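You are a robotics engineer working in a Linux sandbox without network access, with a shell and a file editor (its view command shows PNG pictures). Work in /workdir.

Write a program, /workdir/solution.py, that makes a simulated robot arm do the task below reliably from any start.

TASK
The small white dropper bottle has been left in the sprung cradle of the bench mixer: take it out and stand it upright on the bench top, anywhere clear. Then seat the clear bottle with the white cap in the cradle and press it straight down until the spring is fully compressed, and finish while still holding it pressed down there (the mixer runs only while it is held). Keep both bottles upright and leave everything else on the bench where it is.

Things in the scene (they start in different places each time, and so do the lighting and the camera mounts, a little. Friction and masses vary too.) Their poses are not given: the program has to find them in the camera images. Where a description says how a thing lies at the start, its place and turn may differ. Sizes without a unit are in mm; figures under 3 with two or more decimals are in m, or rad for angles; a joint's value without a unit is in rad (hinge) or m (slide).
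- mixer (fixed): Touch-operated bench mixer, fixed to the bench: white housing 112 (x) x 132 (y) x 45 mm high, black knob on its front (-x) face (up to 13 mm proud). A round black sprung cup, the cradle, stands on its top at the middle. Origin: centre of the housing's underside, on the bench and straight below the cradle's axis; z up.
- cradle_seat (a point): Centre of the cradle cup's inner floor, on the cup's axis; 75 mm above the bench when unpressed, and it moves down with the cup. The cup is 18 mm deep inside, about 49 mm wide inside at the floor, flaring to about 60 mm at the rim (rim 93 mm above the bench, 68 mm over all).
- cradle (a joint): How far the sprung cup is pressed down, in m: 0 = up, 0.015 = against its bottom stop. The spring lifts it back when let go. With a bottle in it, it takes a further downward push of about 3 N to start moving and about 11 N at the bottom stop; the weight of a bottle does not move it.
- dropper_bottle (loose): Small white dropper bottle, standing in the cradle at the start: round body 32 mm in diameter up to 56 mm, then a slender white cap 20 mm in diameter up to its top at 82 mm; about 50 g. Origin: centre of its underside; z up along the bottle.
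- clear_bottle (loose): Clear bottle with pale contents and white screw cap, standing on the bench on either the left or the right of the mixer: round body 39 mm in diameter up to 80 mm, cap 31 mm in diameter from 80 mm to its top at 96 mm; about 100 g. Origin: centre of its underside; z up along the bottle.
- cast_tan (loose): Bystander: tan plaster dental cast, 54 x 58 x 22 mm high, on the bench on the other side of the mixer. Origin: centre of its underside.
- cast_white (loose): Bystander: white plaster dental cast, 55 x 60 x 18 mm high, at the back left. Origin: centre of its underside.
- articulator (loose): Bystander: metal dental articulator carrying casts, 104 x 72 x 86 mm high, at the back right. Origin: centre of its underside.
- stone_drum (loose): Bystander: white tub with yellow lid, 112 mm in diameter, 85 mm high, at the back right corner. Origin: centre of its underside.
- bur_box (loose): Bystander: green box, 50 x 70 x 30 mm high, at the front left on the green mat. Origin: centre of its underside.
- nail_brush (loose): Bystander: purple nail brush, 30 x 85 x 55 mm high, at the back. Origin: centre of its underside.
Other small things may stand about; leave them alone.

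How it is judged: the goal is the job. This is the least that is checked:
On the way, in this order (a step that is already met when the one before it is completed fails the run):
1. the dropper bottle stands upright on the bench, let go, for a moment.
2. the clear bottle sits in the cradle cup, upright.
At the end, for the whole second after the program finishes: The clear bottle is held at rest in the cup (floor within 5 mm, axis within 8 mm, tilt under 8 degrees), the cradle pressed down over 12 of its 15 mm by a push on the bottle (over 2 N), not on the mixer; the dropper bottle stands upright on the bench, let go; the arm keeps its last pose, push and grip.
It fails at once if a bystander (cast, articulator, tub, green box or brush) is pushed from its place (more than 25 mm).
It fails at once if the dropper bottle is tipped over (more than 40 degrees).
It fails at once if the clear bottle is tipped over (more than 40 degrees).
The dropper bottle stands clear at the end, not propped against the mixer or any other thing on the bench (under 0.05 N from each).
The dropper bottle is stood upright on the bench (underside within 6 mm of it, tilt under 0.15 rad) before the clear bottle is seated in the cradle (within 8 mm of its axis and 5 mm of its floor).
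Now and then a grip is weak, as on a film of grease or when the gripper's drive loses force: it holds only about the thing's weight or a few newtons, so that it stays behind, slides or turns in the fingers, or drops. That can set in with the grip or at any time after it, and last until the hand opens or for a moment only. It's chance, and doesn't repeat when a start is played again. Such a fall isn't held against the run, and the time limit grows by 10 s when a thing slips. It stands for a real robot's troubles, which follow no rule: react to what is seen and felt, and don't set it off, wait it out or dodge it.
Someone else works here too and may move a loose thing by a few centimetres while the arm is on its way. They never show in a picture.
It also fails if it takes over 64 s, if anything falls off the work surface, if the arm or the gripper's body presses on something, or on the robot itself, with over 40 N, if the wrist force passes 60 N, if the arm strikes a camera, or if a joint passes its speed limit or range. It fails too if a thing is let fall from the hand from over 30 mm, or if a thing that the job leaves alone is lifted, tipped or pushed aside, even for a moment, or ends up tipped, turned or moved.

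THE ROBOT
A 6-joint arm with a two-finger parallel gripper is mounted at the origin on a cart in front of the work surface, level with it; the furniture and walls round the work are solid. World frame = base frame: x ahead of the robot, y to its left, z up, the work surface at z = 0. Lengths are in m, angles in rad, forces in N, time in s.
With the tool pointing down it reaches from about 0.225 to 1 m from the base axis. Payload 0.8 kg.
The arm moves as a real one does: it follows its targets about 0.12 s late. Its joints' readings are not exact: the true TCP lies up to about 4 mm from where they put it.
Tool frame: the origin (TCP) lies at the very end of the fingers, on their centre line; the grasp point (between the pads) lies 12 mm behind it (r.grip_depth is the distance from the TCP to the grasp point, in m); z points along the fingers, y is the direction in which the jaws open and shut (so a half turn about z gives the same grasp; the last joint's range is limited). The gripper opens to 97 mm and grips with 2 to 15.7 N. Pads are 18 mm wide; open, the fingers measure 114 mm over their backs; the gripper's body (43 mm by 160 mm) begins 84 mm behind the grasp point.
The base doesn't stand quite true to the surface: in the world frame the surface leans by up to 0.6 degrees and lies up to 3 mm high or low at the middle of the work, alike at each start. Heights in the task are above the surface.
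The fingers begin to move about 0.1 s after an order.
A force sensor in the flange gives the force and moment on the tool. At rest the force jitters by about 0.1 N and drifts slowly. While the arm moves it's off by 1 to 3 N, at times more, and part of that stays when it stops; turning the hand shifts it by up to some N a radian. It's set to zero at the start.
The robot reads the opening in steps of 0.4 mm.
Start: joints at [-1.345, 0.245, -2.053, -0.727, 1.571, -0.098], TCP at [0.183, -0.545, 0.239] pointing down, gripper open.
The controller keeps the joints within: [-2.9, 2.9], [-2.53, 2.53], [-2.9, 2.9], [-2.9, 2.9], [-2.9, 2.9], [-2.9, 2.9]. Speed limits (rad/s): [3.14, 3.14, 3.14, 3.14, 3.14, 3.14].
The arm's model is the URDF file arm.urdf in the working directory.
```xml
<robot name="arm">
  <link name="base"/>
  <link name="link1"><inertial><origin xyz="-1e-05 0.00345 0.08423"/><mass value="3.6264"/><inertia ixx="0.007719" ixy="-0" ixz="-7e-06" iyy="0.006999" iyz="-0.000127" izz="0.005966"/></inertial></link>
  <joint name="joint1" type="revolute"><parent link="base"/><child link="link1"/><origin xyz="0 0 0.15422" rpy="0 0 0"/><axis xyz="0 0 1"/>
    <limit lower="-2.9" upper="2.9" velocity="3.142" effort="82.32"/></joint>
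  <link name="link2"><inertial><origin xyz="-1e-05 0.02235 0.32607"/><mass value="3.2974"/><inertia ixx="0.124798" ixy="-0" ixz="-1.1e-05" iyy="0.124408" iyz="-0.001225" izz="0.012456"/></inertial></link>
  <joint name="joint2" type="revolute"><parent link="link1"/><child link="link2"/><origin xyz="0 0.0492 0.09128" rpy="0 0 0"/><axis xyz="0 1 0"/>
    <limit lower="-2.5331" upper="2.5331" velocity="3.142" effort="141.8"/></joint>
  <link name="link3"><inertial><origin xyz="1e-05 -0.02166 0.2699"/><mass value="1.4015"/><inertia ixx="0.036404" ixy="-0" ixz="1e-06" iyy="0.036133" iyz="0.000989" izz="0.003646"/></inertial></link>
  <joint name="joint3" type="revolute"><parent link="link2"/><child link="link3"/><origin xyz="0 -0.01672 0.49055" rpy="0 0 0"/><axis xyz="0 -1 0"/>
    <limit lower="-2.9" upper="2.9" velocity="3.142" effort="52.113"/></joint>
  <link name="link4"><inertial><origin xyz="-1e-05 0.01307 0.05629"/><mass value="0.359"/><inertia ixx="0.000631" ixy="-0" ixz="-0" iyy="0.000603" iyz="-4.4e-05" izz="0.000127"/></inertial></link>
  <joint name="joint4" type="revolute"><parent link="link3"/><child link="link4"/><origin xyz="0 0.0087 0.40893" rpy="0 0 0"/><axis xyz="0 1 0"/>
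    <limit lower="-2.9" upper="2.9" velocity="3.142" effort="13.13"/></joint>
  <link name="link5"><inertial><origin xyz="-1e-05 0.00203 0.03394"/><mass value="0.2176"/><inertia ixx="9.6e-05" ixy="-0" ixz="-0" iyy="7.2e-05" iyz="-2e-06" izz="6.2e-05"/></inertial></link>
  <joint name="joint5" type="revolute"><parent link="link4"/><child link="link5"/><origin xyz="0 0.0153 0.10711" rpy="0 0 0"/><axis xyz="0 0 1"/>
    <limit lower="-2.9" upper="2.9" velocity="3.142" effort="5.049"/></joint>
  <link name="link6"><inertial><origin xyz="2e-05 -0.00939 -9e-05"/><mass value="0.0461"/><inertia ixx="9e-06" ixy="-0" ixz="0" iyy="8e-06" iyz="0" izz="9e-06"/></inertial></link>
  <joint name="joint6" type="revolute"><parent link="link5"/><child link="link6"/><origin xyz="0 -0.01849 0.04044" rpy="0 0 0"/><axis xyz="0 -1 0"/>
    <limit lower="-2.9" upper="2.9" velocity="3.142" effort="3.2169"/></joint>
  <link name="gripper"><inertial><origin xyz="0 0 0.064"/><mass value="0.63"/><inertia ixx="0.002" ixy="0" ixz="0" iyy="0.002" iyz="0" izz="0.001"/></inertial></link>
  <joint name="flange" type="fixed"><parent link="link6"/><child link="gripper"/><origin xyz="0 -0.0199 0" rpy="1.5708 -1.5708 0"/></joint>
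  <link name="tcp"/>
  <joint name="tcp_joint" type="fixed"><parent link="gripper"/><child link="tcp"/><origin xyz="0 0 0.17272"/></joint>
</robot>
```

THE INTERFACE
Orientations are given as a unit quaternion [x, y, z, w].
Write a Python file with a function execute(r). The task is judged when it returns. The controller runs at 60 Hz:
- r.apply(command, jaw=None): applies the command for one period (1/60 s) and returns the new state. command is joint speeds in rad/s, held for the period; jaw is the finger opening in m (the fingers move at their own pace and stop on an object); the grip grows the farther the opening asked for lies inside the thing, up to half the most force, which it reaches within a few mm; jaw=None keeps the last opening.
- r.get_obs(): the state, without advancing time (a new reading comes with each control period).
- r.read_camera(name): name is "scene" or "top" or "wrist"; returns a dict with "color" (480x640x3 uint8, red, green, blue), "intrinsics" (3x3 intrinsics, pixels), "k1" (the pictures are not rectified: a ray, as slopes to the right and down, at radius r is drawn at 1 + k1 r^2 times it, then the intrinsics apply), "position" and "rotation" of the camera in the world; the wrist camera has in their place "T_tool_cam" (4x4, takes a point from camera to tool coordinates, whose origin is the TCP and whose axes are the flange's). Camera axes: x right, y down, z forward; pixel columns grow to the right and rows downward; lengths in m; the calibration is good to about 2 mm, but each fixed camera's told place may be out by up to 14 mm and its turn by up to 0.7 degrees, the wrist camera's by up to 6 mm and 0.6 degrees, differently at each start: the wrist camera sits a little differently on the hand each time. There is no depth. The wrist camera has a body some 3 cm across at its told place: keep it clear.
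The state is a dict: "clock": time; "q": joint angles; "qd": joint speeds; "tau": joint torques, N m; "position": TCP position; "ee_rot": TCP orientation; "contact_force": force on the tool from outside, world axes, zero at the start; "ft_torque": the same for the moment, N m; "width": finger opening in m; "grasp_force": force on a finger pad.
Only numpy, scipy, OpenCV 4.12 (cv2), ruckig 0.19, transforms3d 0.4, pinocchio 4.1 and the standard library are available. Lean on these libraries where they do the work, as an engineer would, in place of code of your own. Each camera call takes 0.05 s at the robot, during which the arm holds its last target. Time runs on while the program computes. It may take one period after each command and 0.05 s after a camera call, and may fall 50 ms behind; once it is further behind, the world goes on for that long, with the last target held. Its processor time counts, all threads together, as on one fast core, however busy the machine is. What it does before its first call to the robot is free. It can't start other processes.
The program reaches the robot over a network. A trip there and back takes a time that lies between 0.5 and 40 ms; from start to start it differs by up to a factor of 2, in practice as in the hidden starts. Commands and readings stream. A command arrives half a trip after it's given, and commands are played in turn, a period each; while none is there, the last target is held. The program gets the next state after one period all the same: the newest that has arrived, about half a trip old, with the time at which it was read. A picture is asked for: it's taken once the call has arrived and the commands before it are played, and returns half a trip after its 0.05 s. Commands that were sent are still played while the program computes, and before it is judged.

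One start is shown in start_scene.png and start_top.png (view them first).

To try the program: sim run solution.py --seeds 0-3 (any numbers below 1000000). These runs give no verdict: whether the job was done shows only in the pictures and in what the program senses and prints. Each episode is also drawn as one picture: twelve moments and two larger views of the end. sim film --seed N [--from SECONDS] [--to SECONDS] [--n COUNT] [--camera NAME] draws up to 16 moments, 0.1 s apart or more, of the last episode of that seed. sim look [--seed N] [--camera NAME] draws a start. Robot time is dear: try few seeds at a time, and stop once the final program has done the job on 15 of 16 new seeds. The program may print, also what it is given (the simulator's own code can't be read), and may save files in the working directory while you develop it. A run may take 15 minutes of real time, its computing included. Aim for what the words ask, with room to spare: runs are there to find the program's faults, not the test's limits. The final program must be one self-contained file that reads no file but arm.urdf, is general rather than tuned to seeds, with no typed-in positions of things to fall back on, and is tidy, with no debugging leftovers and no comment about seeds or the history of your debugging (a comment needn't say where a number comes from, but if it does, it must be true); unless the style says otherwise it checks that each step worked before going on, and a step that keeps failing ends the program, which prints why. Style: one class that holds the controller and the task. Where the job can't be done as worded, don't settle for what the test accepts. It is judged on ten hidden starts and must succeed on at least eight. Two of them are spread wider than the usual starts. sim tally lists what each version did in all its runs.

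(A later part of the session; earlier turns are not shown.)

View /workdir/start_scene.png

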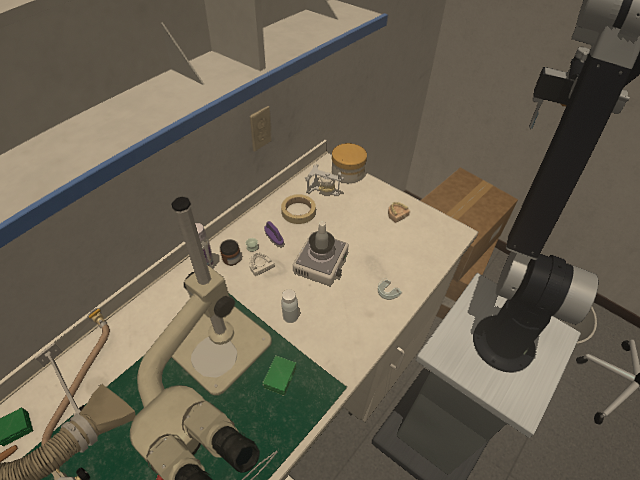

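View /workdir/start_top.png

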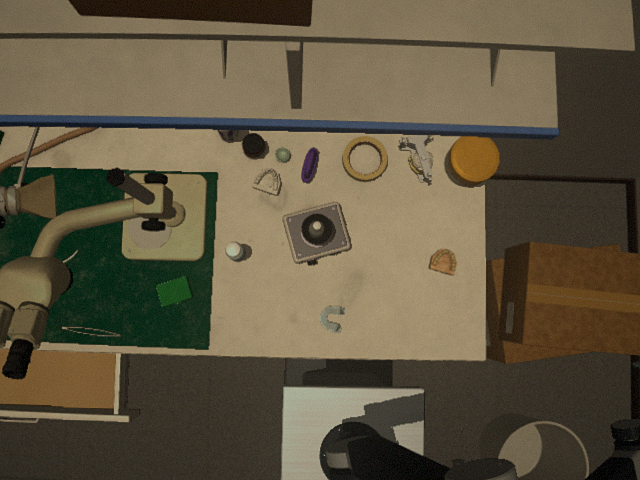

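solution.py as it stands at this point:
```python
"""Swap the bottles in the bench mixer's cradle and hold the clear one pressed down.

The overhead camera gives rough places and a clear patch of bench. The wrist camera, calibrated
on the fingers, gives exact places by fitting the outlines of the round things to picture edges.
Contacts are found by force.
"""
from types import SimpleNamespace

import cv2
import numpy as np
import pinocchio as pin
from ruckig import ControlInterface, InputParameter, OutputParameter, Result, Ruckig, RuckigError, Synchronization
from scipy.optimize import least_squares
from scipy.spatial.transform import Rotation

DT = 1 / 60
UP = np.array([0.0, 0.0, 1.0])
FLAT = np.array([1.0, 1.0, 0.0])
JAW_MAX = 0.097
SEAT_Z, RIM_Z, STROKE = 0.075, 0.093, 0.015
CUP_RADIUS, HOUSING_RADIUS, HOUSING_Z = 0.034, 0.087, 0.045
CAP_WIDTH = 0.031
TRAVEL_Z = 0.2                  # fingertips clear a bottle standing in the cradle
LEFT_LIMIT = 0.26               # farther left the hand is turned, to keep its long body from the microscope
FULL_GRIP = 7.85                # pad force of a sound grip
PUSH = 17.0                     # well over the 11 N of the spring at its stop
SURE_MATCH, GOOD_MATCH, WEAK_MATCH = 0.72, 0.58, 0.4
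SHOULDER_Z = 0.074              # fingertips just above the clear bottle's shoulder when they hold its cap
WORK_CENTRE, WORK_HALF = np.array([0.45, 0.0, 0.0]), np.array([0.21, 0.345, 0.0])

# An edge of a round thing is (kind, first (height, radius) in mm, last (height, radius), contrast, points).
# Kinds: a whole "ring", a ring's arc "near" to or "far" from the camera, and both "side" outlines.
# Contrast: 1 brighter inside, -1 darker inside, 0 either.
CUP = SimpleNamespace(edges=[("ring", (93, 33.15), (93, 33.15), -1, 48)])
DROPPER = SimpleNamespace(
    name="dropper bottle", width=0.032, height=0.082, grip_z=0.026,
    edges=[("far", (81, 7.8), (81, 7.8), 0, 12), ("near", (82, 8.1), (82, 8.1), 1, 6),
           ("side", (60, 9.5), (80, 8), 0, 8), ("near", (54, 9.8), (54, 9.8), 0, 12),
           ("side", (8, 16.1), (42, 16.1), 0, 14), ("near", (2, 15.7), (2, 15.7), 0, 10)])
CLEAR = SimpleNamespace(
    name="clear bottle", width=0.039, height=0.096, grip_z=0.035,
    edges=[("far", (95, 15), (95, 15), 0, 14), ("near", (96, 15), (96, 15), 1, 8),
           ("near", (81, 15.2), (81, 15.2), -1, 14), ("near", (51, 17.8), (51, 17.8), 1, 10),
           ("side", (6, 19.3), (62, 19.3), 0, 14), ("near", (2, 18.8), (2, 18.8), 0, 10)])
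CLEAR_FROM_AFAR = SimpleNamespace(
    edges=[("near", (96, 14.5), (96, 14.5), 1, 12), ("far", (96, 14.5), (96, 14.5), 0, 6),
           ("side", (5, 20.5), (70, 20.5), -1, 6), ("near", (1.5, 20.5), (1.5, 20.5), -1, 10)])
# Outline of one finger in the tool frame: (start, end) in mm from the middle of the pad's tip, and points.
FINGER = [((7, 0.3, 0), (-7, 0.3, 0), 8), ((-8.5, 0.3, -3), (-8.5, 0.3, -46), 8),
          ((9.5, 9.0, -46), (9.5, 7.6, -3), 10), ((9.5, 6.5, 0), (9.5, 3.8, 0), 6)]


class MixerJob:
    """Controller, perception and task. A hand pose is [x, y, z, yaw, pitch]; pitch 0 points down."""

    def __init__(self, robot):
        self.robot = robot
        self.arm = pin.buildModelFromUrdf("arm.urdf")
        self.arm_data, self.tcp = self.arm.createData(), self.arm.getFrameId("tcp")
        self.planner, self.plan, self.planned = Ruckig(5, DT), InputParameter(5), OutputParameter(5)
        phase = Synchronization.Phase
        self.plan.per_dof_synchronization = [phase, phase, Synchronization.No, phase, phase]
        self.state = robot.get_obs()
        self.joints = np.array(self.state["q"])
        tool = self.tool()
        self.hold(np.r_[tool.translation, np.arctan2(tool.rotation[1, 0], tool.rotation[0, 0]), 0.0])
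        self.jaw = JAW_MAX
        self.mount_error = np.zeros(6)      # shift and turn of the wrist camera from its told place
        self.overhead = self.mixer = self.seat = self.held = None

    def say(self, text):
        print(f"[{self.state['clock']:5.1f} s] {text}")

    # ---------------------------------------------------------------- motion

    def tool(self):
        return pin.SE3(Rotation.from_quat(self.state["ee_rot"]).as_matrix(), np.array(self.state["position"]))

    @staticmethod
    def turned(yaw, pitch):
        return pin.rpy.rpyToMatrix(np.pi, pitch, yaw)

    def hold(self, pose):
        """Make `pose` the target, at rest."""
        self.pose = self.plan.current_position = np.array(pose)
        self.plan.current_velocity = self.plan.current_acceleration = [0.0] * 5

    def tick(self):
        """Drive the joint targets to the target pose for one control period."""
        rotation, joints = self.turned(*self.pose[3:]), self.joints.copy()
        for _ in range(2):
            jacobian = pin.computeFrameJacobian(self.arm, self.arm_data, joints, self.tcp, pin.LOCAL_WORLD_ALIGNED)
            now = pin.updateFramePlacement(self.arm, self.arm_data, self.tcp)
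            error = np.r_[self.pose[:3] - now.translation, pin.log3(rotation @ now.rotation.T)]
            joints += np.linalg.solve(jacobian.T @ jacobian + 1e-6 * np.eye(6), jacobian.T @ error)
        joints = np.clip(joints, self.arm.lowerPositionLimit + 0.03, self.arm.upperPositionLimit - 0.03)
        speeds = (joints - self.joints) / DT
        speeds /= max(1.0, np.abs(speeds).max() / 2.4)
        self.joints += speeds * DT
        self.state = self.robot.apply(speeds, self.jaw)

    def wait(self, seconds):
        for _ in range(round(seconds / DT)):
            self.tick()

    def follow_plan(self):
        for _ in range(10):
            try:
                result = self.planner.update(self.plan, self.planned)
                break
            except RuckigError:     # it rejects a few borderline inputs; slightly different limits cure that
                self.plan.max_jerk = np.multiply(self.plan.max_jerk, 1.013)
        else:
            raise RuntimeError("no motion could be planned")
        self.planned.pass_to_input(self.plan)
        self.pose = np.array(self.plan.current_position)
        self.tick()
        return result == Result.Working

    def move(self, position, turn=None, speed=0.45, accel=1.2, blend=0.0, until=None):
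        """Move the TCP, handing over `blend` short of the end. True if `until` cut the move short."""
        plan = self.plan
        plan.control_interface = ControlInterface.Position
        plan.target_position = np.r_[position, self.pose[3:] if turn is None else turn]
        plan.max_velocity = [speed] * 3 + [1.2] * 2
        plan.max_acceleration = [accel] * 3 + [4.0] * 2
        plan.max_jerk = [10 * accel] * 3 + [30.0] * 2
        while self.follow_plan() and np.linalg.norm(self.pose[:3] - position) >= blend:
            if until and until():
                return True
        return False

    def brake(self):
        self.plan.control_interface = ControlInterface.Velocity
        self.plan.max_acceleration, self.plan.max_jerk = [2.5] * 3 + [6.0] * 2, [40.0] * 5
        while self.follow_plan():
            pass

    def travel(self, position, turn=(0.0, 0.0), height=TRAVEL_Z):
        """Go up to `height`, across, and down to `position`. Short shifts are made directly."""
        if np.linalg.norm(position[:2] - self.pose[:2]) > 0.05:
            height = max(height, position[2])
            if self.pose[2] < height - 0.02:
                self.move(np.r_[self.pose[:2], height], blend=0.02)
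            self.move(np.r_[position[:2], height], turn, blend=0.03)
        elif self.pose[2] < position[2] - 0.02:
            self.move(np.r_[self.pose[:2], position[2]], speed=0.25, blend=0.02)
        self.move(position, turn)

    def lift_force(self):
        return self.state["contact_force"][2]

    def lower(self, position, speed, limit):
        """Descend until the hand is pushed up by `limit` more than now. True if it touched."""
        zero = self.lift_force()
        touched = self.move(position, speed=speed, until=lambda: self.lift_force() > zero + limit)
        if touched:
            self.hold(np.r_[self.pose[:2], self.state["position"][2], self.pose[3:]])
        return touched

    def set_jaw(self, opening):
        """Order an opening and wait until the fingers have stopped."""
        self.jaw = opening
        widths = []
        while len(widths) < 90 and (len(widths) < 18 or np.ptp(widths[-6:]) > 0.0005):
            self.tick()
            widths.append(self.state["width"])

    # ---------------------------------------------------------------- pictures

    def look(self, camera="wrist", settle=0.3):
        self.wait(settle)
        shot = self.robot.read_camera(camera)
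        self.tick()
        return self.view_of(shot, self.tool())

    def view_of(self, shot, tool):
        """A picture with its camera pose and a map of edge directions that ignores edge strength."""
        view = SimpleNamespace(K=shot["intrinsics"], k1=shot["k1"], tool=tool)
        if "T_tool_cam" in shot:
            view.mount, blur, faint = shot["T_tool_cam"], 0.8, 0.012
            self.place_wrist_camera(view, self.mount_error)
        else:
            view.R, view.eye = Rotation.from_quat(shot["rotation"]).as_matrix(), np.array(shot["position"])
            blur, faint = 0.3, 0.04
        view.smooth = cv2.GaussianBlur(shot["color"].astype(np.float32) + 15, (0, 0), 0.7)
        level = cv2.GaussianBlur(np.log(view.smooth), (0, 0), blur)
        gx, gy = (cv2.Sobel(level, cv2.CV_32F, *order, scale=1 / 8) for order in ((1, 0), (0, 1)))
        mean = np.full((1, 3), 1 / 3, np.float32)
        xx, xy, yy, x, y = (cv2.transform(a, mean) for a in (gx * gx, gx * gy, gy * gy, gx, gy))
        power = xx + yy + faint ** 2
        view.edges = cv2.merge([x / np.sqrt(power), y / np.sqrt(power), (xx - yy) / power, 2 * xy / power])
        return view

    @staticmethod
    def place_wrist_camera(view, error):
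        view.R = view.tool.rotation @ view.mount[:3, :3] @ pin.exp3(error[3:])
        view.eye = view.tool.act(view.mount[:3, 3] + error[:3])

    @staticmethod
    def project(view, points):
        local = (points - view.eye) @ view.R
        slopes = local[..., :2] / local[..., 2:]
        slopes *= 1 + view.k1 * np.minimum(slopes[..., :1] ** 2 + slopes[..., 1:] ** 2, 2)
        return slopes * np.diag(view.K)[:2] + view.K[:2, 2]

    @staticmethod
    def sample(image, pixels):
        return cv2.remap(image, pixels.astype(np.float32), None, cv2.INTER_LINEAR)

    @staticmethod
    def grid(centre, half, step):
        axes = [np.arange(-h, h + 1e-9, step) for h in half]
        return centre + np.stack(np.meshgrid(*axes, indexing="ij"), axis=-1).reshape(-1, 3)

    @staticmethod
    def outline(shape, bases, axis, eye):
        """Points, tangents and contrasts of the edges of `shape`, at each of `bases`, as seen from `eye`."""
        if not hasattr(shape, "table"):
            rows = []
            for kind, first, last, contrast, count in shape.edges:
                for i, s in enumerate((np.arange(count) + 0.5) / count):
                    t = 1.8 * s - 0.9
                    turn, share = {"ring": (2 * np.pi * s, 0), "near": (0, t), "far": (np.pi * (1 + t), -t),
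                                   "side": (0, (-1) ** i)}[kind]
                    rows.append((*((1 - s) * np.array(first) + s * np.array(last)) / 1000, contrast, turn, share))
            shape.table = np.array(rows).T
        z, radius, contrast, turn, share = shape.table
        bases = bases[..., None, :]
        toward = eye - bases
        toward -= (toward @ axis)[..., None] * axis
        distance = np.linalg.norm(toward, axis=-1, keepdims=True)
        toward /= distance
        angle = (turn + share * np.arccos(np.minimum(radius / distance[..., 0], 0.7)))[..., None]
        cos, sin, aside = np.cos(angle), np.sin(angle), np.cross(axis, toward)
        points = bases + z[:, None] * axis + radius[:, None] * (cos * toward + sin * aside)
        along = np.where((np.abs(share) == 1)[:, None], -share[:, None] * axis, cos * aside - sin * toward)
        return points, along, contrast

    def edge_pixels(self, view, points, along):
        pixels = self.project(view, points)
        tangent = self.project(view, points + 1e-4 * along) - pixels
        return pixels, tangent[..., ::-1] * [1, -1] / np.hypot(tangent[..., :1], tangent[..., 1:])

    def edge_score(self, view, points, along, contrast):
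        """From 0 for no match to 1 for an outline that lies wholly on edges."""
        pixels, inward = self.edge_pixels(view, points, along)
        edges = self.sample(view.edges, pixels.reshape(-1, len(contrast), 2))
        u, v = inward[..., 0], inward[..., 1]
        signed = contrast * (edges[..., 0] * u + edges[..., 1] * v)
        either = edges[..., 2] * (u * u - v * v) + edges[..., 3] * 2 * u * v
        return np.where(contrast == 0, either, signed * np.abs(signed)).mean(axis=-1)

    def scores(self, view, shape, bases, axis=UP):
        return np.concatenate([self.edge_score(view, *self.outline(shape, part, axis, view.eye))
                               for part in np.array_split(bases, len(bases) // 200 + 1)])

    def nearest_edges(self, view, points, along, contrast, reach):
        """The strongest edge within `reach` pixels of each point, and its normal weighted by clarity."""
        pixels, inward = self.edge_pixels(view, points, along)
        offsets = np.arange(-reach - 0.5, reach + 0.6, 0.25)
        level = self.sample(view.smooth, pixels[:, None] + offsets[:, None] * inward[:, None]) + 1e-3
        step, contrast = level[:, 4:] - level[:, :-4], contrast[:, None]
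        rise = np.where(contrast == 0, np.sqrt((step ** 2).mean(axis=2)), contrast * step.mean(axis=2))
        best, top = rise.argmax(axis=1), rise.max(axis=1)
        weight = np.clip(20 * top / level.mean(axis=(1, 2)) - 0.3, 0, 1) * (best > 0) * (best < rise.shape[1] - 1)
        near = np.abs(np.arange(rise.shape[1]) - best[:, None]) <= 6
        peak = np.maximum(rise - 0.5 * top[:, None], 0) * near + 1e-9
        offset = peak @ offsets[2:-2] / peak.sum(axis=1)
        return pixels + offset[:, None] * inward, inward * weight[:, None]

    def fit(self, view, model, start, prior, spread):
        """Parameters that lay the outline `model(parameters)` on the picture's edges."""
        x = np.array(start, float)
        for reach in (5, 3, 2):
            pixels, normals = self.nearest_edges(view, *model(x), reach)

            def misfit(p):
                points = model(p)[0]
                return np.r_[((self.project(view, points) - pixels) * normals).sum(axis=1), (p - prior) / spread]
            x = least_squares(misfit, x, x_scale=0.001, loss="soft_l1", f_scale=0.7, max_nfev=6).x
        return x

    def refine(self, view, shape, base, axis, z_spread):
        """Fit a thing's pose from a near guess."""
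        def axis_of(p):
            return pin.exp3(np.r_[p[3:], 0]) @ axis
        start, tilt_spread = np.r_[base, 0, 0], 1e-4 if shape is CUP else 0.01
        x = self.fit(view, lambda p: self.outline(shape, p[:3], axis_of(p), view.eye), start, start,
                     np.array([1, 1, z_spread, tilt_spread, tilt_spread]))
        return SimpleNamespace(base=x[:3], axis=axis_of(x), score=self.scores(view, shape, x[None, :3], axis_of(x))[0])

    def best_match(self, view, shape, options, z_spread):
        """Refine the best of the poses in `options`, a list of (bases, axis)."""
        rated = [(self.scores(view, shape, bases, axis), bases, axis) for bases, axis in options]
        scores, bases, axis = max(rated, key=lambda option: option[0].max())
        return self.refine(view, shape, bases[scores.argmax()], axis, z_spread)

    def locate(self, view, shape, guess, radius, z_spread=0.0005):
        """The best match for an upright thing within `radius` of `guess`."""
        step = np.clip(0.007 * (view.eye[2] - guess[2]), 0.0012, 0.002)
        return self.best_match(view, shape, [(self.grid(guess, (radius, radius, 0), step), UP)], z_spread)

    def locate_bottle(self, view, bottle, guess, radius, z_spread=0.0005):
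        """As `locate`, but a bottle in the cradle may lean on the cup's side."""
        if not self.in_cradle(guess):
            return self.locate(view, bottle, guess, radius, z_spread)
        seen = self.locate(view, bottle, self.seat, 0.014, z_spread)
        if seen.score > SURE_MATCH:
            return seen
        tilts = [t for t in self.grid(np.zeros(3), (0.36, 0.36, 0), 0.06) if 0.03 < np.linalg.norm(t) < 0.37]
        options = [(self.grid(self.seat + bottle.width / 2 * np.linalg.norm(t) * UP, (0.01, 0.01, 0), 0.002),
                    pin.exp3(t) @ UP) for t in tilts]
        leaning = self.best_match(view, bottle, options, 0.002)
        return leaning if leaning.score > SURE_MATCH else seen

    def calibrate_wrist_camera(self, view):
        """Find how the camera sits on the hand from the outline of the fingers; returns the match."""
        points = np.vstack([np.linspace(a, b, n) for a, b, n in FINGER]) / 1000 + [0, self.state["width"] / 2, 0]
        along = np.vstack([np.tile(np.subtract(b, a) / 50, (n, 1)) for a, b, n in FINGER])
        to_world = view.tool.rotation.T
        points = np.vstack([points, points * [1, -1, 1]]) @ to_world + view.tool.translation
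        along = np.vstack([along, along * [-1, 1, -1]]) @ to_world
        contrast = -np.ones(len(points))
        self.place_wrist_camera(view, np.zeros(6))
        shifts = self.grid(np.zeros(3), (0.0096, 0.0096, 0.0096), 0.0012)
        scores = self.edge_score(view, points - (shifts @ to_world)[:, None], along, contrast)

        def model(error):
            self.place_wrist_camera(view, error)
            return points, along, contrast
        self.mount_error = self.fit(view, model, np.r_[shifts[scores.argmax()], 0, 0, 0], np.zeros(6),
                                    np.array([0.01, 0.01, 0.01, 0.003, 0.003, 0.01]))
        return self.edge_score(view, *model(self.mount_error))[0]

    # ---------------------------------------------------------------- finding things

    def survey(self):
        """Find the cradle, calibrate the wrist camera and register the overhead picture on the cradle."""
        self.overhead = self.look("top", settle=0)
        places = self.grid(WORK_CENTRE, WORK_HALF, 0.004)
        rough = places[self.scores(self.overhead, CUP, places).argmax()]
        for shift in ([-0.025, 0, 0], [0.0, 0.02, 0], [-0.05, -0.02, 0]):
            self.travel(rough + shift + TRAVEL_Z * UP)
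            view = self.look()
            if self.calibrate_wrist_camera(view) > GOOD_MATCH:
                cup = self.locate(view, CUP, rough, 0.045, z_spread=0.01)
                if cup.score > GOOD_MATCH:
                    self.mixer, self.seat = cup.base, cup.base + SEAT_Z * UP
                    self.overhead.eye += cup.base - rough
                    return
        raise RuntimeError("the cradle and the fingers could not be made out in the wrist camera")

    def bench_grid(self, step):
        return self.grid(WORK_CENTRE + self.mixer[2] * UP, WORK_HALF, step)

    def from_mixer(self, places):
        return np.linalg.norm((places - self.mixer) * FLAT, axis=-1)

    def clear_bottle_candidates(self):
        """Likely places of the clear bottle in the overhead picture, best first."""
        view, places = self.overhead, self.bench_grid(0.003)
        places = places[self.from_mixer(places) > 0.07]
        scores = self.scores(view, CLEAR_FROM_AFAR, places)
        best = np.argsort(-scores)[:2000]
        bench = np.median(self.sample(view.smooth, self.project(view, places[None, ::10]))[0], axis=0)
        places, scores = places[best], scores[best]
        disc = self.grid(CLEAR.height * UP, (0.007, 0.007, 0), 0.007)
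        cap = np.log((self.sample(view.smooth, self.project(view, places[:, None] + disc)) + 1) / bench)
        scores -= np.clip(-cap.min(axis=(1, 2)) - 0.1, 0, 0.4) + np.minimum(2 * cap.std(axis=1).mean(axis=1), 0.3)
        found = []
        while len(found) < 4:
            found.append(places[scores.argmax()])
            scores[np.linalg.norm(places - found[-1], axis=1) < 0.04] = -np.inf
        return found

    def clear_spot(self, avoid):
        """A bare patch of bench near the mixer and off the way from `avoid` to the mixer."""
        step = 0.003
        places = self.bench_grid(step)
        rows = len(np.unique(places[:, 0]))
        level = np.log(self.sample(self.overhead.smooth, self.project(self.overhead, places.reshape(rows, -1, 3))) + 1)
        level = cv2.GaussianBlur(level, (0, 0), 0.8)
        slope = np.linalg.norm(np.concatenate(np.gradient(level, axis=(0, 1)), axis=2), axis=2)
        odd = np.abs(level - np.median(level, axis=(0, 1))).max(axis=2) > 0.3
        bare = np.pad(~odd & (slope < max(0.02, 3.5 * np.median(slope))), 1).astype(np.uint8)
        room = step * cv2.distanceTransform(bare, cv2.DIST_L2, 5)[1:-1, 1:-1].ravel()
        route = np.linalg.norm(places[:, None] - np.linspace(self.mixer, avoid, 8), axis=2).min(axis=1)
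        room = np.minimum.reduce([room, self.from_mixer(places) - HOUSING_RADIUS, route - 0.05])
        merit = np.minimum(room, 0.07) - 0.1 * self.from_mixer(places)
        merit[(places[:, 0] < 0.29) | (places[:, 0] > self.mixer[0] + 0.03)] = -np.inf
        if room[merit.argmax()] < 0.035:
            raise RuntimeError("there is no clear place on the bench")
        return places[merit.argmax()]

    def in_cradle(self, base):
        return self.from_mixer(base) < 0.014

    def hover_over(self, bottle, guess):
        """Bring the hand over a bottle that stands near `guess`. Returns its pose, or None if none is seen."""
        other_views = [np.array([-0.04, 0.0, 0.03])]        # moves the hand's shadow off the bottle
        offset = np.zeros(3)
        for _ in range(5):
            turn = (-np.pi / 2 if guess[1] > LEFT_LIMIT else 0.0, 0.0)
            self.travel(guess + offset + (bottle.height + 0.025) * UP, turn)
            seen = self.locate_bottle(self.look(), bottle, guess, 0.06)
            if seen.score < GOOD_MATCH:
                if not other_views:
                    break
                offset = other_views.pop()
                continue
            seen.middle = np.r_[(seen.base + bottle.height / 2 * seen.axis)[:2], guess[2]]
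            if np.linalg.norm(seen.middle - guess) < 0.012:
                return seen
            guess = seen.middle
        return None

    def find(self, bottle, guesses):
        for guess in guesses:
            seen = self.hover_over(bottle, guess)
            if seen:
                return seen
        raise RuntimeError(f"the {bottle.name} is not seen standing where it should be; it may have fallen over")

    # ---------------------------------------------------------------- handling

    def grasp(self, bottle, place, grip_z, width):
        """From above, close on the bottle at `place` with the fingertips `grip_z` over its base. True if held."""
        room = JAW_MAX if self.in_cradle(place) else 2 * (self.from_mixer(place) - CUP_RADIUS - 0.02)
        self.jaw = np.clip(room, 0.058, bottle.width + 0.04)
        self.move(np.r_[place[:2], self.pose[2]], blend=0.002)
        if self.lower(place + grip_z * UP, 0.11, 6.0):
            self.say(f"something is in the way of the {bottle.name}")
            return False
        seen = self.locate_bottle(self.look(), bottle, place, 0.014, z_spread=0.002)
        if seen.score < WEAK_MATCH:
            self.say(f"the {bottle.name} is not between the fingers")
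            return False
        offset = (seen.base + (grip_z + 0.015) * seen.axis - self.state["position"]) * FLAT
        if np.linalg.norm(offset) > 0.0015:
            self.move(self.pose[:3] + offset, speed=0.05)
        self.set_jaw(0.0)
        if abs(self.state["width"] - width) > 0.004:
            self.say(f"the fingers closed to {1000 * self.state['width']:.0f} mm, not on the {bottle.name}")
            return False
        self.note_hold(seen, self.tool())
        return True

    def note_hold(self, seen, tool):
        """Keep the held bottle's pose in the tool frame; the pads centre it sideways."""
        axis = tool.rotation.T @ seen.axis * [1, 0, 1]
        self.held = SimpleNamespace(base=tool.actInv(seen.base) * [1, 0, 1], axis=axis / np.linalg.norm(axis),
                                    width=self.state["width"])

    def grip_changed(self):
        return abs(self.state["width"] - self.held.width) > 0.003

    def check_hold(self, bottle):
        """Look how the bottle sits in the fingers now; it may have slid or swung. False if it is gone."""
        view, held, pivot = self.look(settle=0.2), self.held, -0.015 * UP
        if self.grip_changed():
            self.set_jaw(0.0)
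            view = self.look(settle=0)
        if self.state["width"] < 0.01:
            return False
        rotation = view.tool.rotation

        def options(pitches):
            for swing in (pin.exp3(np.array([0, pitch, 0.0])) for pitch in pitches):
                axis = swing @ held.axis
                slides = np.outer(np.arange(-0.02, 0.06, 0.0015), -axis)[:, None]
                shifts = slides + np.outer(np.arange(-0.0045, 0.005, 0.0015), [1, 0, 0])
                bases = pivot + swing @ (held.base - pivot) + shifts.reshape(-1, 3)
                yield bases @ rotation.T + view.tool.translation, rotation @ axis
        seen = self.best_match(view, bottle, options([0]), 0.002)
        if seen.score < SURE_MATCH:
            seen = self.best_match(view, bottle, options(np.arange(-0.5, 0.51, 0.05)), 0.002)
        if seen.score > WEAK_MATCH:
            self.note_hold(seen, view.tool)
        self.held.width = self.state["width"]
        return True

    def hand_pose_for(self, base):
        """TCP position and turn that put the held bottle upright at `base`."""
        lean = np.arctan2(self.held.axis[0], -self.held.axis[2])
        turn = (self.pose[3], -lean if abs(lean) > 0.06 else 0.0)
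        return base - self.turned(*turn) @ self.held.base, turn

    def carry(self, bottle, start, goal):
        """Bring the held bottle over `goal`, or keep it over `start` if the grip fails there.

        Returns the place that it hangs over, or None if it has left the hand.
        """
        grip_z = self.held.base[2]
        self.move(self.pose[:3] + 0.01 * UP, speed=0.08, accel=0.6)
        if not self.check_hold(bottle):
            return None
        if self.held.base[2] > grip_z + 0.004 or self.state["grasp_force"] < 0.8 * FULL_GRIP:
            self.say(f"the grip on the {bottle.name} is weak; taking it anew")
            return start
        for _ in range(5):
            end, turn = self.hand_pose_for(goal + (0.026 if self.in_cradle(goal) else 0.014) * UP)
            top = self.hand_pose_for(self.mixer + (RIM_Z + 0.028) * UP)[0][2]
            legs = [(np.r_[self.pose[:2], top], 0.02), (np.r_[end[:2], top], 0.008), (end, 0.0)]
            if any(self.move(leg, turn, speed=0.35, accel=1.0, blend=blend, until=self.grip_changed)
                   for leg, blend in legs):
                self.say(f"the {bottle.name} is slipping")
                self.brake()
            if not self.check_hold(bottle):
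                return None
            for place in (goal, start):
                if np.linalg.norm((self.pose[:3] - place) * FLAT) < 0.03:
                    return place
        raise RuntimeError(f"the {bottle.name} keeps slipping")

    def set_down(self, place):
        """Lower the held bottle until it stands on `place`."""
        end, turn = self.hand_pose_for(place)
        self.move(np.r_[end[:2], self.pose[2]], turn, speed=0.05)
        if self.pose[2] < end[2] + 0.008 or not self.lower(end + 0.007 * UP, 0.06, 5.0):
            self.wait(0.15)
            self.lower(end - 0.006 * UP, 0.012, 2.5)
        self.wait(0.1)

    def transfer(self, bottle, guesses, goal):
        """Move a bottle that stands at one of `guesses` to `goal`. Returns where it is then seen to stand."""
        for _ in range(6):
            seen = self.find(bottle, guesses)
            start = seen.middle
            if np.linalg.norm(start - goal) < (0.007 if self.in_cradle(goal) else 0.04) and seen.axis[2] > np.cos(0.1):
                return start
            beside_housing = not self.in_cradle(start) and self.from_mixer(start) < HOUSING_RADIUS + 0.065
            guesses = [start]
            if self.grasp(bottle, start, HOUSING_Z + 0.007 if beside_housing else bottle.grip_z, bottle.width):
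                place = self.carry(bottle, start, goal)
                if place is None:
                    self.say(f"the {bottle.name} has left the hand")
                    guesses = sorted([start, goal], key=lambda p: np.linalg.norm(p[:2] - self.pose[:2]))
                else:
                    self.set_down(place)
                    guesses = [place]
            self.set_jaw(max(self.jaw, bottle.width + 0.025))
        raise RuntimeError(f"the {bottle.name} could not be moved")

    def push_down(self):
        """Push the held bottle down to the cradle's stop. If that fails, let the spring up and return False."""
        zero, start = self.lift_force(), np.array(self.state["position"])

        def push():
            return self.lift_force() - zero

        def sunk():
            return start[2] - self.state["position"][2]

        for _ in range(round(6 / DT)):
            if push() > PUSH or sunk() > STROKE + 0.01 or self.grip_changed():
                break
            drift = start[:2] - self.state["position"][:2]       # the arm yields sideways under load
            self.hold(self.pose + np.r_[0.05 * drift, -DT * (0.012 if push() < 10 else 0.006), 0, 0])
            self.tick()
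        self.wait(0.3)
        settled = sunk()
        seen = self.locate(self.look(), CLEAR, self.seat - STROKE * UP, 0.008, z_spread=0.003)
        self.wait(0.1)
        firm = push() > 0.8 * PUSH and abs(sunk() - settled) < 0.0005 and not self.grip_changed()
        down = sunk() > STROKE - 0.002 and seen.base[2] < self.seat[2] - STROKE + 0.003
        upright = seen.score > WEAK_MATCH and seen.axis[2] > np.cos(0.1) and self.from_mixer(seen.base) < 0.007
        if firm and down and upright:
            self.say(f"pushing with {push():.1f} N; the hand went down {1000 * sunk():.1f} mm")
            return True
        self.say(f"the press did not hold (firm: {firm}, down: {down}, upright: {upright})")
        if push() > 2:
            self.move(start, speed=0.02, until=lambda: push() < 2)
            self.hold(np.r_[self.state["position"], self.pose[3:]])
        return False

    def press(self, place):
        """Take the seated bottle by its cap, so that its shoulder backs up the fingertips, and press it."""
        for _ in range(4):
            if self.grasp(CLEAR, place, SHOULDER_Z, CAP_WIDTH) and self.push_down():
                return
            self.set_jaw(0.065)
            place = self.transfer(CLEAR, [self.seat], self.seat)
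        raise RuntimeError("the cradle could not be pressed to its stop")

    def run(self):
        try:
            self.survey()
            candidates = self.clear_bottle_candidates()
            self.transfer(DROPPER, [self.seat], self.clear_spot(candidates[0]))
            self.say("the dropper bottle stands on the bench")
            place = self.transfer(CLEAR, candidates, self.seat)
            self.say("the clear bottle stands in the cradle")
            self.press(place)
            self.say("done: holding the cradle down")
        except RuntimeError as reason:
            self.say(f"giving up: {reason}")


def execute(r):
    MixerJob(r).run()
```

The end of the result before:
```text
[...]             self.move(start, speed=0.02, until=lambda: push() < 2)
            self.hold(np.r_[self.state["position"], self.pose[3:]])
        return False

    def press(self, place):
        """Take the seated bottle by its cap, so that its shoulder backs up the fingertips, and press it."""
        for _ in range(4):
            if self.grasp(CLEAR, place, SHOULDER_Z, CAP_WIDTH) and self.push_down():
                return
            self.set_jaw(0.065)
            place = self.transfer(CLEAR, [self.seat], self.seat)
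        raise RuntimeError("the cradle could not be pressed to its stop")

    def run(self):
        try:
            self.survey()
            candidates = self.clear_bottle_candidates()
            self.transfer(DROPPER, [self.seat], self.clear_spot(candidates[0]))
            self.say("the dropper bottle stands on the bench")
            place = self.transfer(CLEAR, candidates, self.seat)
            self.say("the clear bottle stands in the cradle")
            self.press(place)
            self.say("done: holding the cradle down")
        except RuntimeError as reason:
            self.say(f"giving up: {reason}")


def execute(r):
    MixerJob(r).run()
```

```bash
cd /workdir; python - <<'E'
s=open('solution.py').read()
def rep(a,b):
    global s
    assert s.count(a)==1,a
    s=s.replace(a,b)
rep('''        if self.pose[2] < end[2] + 0.008 or not self.lower(end + 0.007 * UP, 0.06, 5.0):
            self.wait(0.15)
            self.lower(end - 0.006 * UP, 0.012, 2.5)
''','''        if self.pose[2] > end[2] + 0.008:
            self.lower(end + 0.007 * UP, 0.06, 5.0)
        self.wait(0.15)
        self.lower(end - 0.006 * UP, 0.012, 2.5)
''')
rep('''turn=(0.0, 0.0), height=TRAVEL_Z):
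        """Go up to `height`, across,''','''turn=(0.0, 0.0)):
        """Go up to the travel height, across,''')
rep("height = max(height, position[2])","height = max(TRAVEL_Z, position[2])")
rep("        merit[(places[:, 0] < 0.29) | (places[:, 0] > self.mixer[0] + 0.03)] = -np.inf\n",
    "        merit[(places[:, 0] < NEAR_LIMIT) | (places[:, 0] > self.mixer[0] + 0.03)] = -np.inf\n")
rep("LEFT_LIMIT = 0.26 ","NEAR_LIMIT = 0.29               # nothing is put down nearer to the robot than this\nLEFT_LIMIT = 0.26 ")
rep("WORK_CENTRE, WORK_HALF = np.array([0.45, 0.0, 0.0]), np.array([0.21, 0.345, 0.0])","WORK_CENTRE, WORK_HALF = np.array([0.45, 0.0, 0.0]), np.array([0.21, 0.345, 0.0])   # the area that is searched")
rep('''        places, scores = places[best], scores[best]
''','''        places, scores = places[best], scores[best]
        # The cap's top must be plain, and about as bright as the bench.
''')
rep('''        """Bring the hand over a bottle that stands near `guess`. Returns its pose, or None if none is seen."""
''','''        """Bring the hand over a bottle that stands near `guess`.

        Returns its pose, with `middle` the place under its centre, or None if none is seen.
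        """
''')
open('solution.py','w').write(s)
E
sim run solution.py --seeds 100-107
```

```text
seed 100: ran (27.41 s, 0.79 s of it while the program computed)
  peaks (forces smoothed over 0.04 s; joint_speed as a share of its limit): {'wrist_N': 17.12, 'joint_speed': 0.41}
  printed:
    [ 10.5 s] the dropper bottle stands on the bench
    [ 21.4 s] the clear bottle stands in the cradle
    [ 26.1 s] pushing with 16.8 N; the hand went down 16.2 mm
    [ 26.1 s] done: holding the cradle down
seed 101: ran (26.64 s, 0.53 s of it while the program computed)
  peaks (forces smoothed over 0.04 s; joint_speed as a share of its limit): {'wrist_N': 18.94, 'joint_speed': 0.45}
  printed:
    [ 10.5 s] the dropper bottle stands on the bench
    [ 20.4 s] the clear bottle stands in the cradle
    [ 25.3 s] pushing with 18.6 N; the hand went down 17.9 mm
    [ 25.3 s] done: holding the cradle down
seed 102: ran (27.27 s, 0.73 s of it while the program computed)
  peaks (forces smoothed over 0.04 s; joint_speed as a share of its limit): {'wrist_N': 18.09, 'joint_speed': 0.38}; upsets: ['clear_bottle was moved 26 mm at 4.2 s']
  printed:
    [ 10.4 s] the dropper bottle stands on the bench
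    [ 21.6 s] the clear bottle stands in the cradle
    [ 26.0 s] pushing with 17.4 N; the hand went down 15.7 mm
    [ 26.0 s] done: holding the cradle down
seed 103: ran (27.79 s, 0.82 s of it while the program computed)
  peaks (forces smoothed over 0.04 s; joint_speed as a share of its limit): {'wrist_N': 17.39, 'joint_speed': 0.4}; upsets: ['clear_bottle was moved 18 mm at 4.1 s']
  printed:
    [ 10.7 s] the dropper bottle stands on the bench
    [ 21.9 s] the clear bottle stands in the cradle
    [ 26.5 s] pushing with 17.9 N; the hand went down 15.8 mm
    [ 26.5 s] done: holding the cradle down
seed 104: ran (27.8 s, 0.59 s of it while the program computed)
  peaks (forces smoothed over 0.04 s; joint_speed as a share of its limit): {'wrist_N': 18.95, 'joint_speed': 0.41}
  printed:
    [ 11.1 s] the dropper bottle stands on the bench
    [ 21.4 s] the clear bottle stands in the cradle
    [ 26.5 s] pushing with 17.9 N; the hand went down 18.3 mm
    [ 26.5 s] done: holding the cradle down
seed 105: ran (36.38 s, 0.72 s of it while the program computed)
  peaks (forces smoothed over 0.04 s; joint_speed as a share of its limit): {'wrist_N': 16.59, 'joint_speed': 0.39}; upsets: ['clear_bottle was moved 29 mm at 17.8 s']
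  printed:
    [  6.1 s] the grip on the dropper bottle is weak; taking it anew
    [ 16.1 s] the dropper bottle stands on the bench
    [ 30.4 s] the clear bottle stands in the cradle
    [ 35.1 s] pushing with 16.6 N; the hand went down 16.2 mm
    [ 35.1 s] done: holding the cradle down
seed 106: ran (27.89 s, 0.57 s of it while the program computed)
  peaks (forces smoothed over 0.04 s; joint_speed as a share of its limit): {'wrist_N': 18.74, 'joint_speed': 0.4}
  printed:
    [ 10.5 s] the dropper bottle stands on the bench
    [ 21.5 s] the clear bottle stands in the cradle
    [ 26.6 s] pushing with 18.1 N; the hand went down 18.3 mm
    [ 26.6 s] done: holding the cradle down
seed 107: ran (27.1 s, 0.56 s of it while the program computed)
  peaks (forces smoothed over 0.04 s; joint_speed as a share of its limit): {'wrist_N': 18.26, 'joint_speed': 0.44}
  printed:
    [ 10.4 s] the dropper bottle stands on the bench
    [ 20.8 s] the clear bottle stands in the cradle
    [ 25.8 s] pushing with 17.9 N; the hand went down 17.1 mm
    [ 25.8 s] done: holding the cradle down
seed 100 drawn, picture: /workdir/pics/film_40_100.png
seed 101 drawn, picture: /workdir/pics/film_40_101.png
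seed 102 drawn, picture: /workdir/pics/film_40_102.png
seed 103 drawn, picture: /workdir/pics/film_40_103.png
seed 104 drawn, picture: /workdir/pics/film_40_104.png
seed 105 drawn, picture: /workdir/pics/film_40_105.png
seed 106 drawn, picture: /workdir/pics/film_40_106.png
seed 107 drawn, picture: /workdir/pics/film_40_107.png
8 run
```

```bash
cd /workdir; sim run solution.py --seeds 108-115 | grep -v -E "printed|stands"; sim tally | tail -2; python - <<'E'
import cv2,glob,numpy as np
ims=[]
for s in range(100,116):
    im=cv2.imread(sorted(glob.glob(f'/workdir/pics/film_*_{s}.png'))[-1])[675:]
    im=np.hstack([im[60:420,60:560],im[100:380,760:1160][:, :][np.linspace(0,279,360).astype(int)]]);im=cv2.resize(im,(640,256),interpolation=cv2.INTER_AREA)
    cv2.putText(im,str(s),(5,20),0,.7,(0,0,255),2);ims.append(im)
ims+=[ims[0]*0]*2
cv2.imwrite('/workdir/m.png',np.vstack([np.hstack(ims[i:i+3]) for i in range(0,18,3)]))
E
```

View /workdir/m.png

```text
seed 108: ran (27.12 s, 0.6 s of it while the program computed)
  peaks (forces smoothed over 0.04 s; joint_speed as a share of its limit): {'wrist_N': 17.87, 'joint_speed': 0.46}; upsets: ['clear_bottle was moved 27 mm at 1.4 s']
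    [ 25.8 s] pushing with 17.7 N; the hand went down 15.8 mm
    [ 25.8 s] done: holding the cradle down
seed 109: ran (26.83 s, 0.47 s of it while the program computed)
  peaks (forces smoothed over 0.04 s; joint_speed as a share of its limit): {'wrist_N': 17.82, 'joint_speed': 0.4}
    [ 25.5 s] pushing with 17.9 N; the hand went down 15.6 mm
    [ 25.5 s] done: holding the cradle down
seed 110: ran (27.01 s, 0.64 s of it while the program computed)
  peaks (forces smoothed over 0.04 s; joint_speed as a share of its limit): {'wrist_N': 18.72, 'joint_speed': 0.45}
    [ 25.7 s] pushing with 18.7 N; the hand went down 17.6 mm
    [ 25.7 s] done: holding the cradle down
seed 111: ran (27.94 s, 0.58 s of it while the program computed)
  peaks (forces smoothed over 0.04 s; joint_speed as a share of its limit): {'wrist_N': 19.05, 'joint_speed': 0.37}
    [ 26.6 s] pushing with 18.3 N; the hand went down 18.9 mm
    [ 26.6 s] done: holding the cradle down
seed 112: ran (31.92 s, 0.57 s of it while the program computed)
  peaks (forces smoothed over 0.04 s; joint_speed as a share of its limit): {'wrist_N': 17.42, 'joint_speed': 0.39}
    [ 24.8 s] the press did not hold (firm: False, down: False, upright: True)
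    [ 30.6 s] pushing with 17.1 N; the hand went down 15.8 mm
    [ 30.6 s] done: holding the cradle down
seed 113: ran (26.05 s, 0.54 s of it while the program computed)
  peaks (forces smoothed over 0.04 s; joint_speed as a share of its limit): {'wrist_N': 17.43, 'joint_speed': 0.53}
    [ 24.8 s] pushing with 17.7 N; the hand went down 16.2 mm
    [ 24.8 s] done: holding the cradle down
seed 114: ran (27.39 s, 0.57 s of it while the program computed)
  peaks (forces smoothed over 0.04 s; joint_speed as a share of its limit): {'wrist_N': 18.54, 'joint_speed': 0.42}
    [ 26.1 s] pushing with 18.0 N; the hand went down 16.9 mm
    [ 26.1 s] done: holding the cradle down
seed 115: ran (28.2 s, 0.78 s of it while the program computed)
  peaks (forces smoothed over 0.04 s; joint_speed as a share of its limit): {'wrist_N': 19.35, 'joint_speed': 0.4}
    [ 26.9 s] pushing with 19.0 N; the hand went down 18.1 mm
    [ 26.9 s] done: holding the cradle down
seed 108 drawn, picture: /workdir/pics/film_48_108.png
seed 109 drawn, picture: /workdir/pics/film_48_109.png
seed 110 drawn, picture: /workdir/pics/film_48_110.png
seed 111 drawn, picture: /workdir/pics/film_48_111.png
seed 112 drawn, picture: /workdir/pics/film_48_112.png
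seed 113 drawn, picture: /workdir/pics/film_48_113.png
seed 114 drawn, picture: /workdir/pics/film_48_114.png
seed 115 drawn, picture: /workdir/pics/film_48_115.png
8 run
version 10, t.py: 3 runs, on seeds 5,41-42; peak wrist force 19 N, highest fall 88 mm, largest shift of a thing to be left alone 0 mm
version 11, solution.py as it stands: 16 runs, on seeds 100-115; peak wrist force 19 N, highest fall 0 mm, largest shift of a thing to be left alone 0 mm
```

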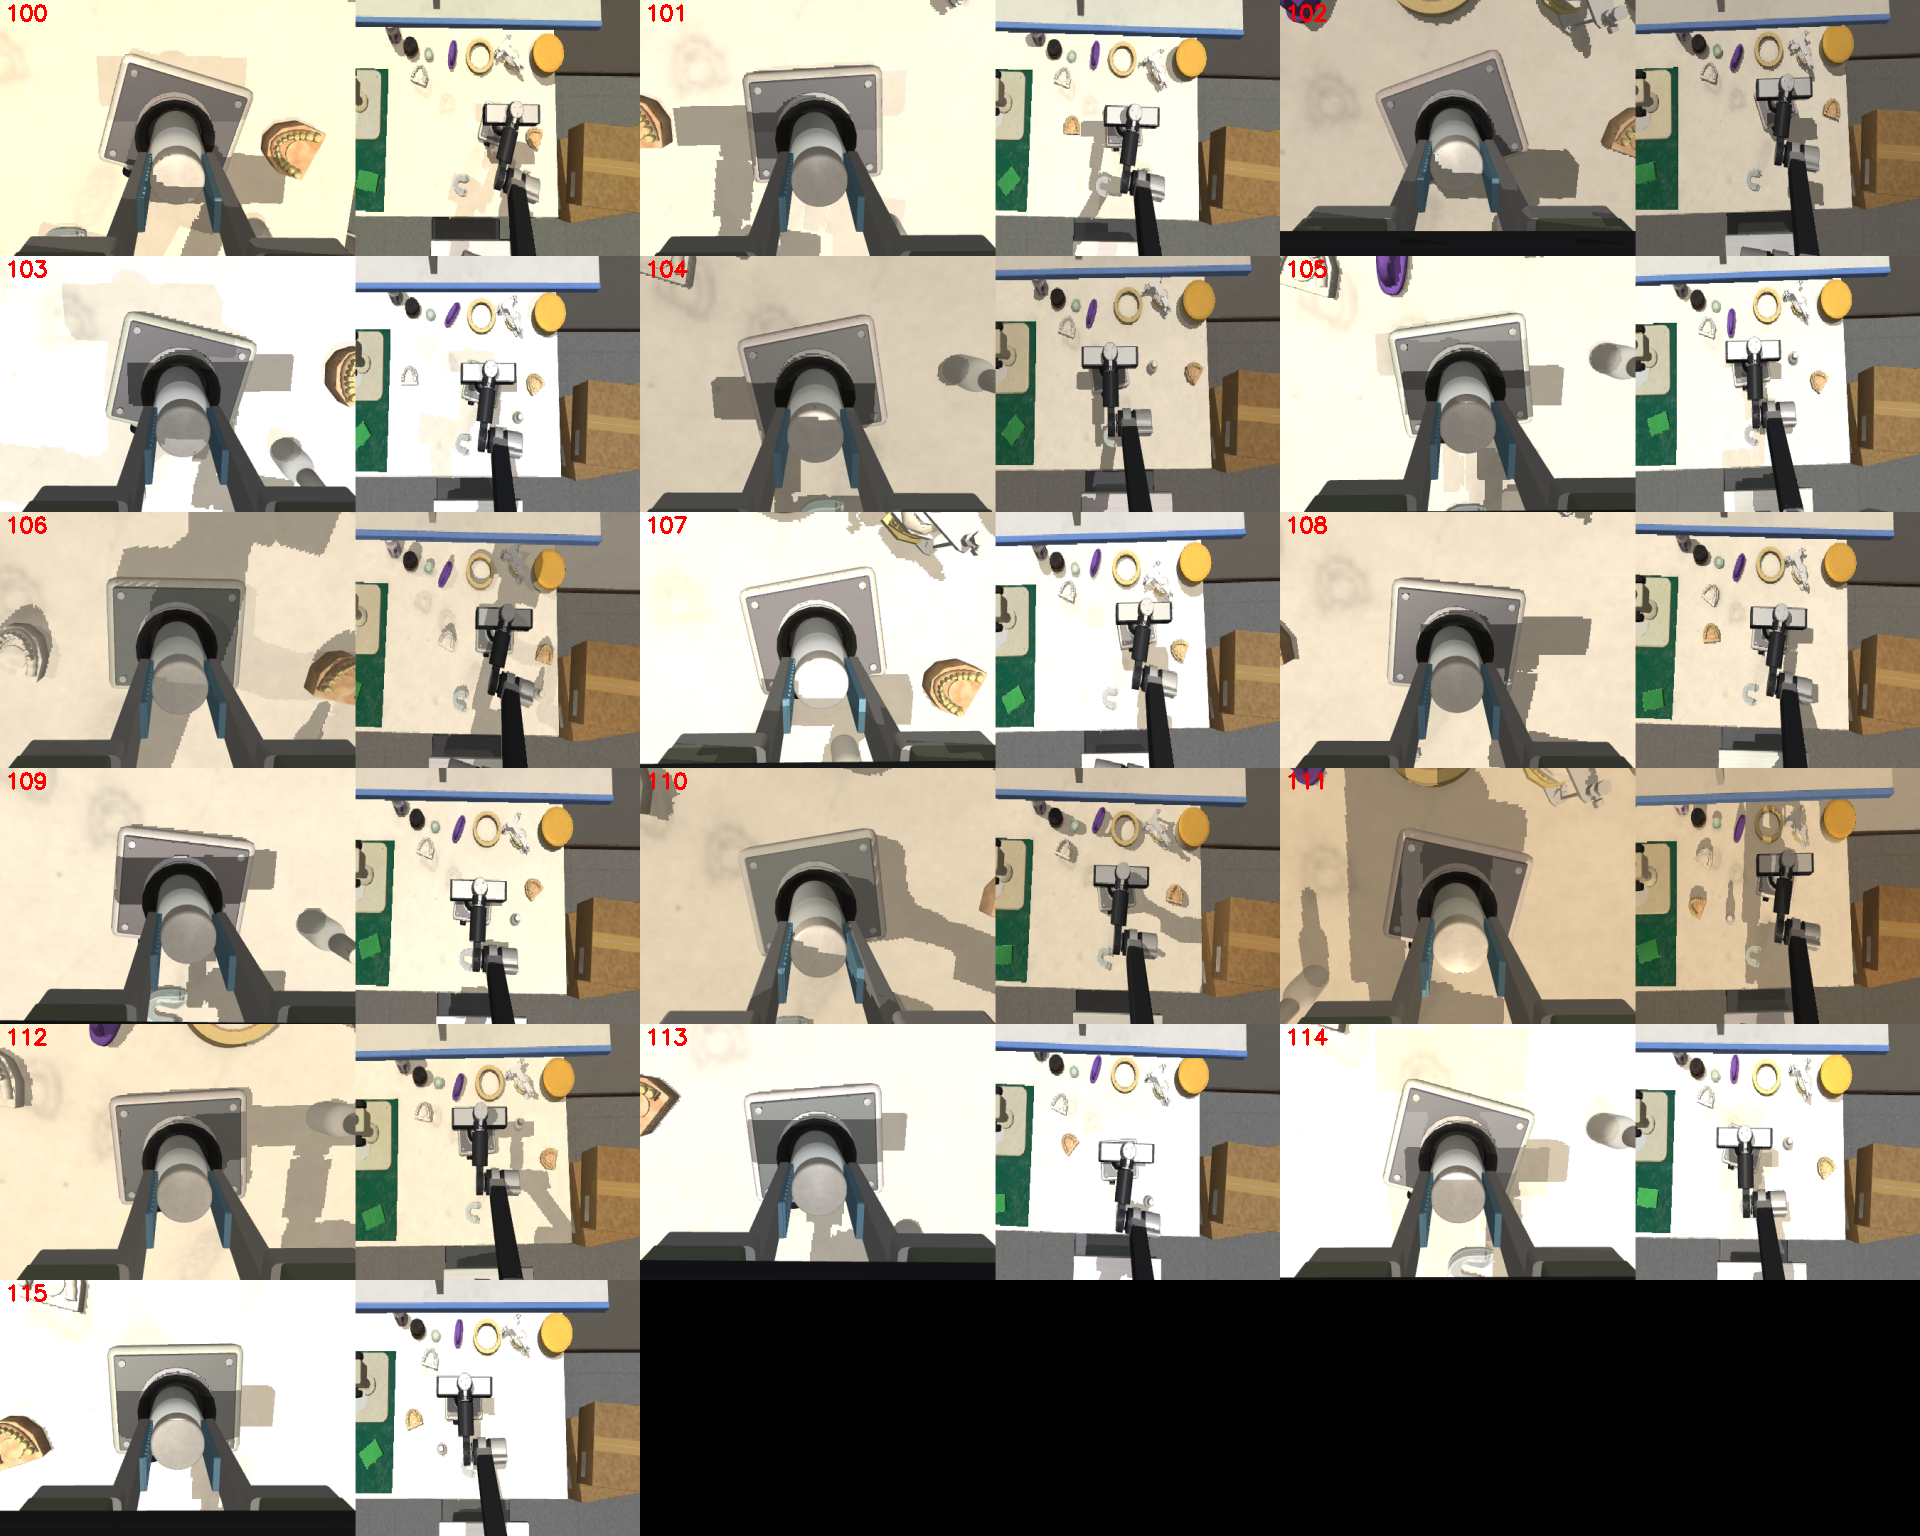

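```bash
cd /workdir; rm -rf d __pycache__ probe0.py probe1.py geo.py fing.py off.py prof.py prof2.py dev.py t.py x1.py x2.py x3.py show.py toptest.py lg.py fp.py v1.py o.txt m.png m0.png m1.png; ls; sim tally | tail -1
```

```text
arm.urdf
pics
solution.py
start_scene.png
start_top.png
version 11, solution.py as it stands: 16 runs, on seeds 100-115; peak wrist force 19 N, highest fall 0 mm, largest shift of a thing to be left alone 0 mm
```

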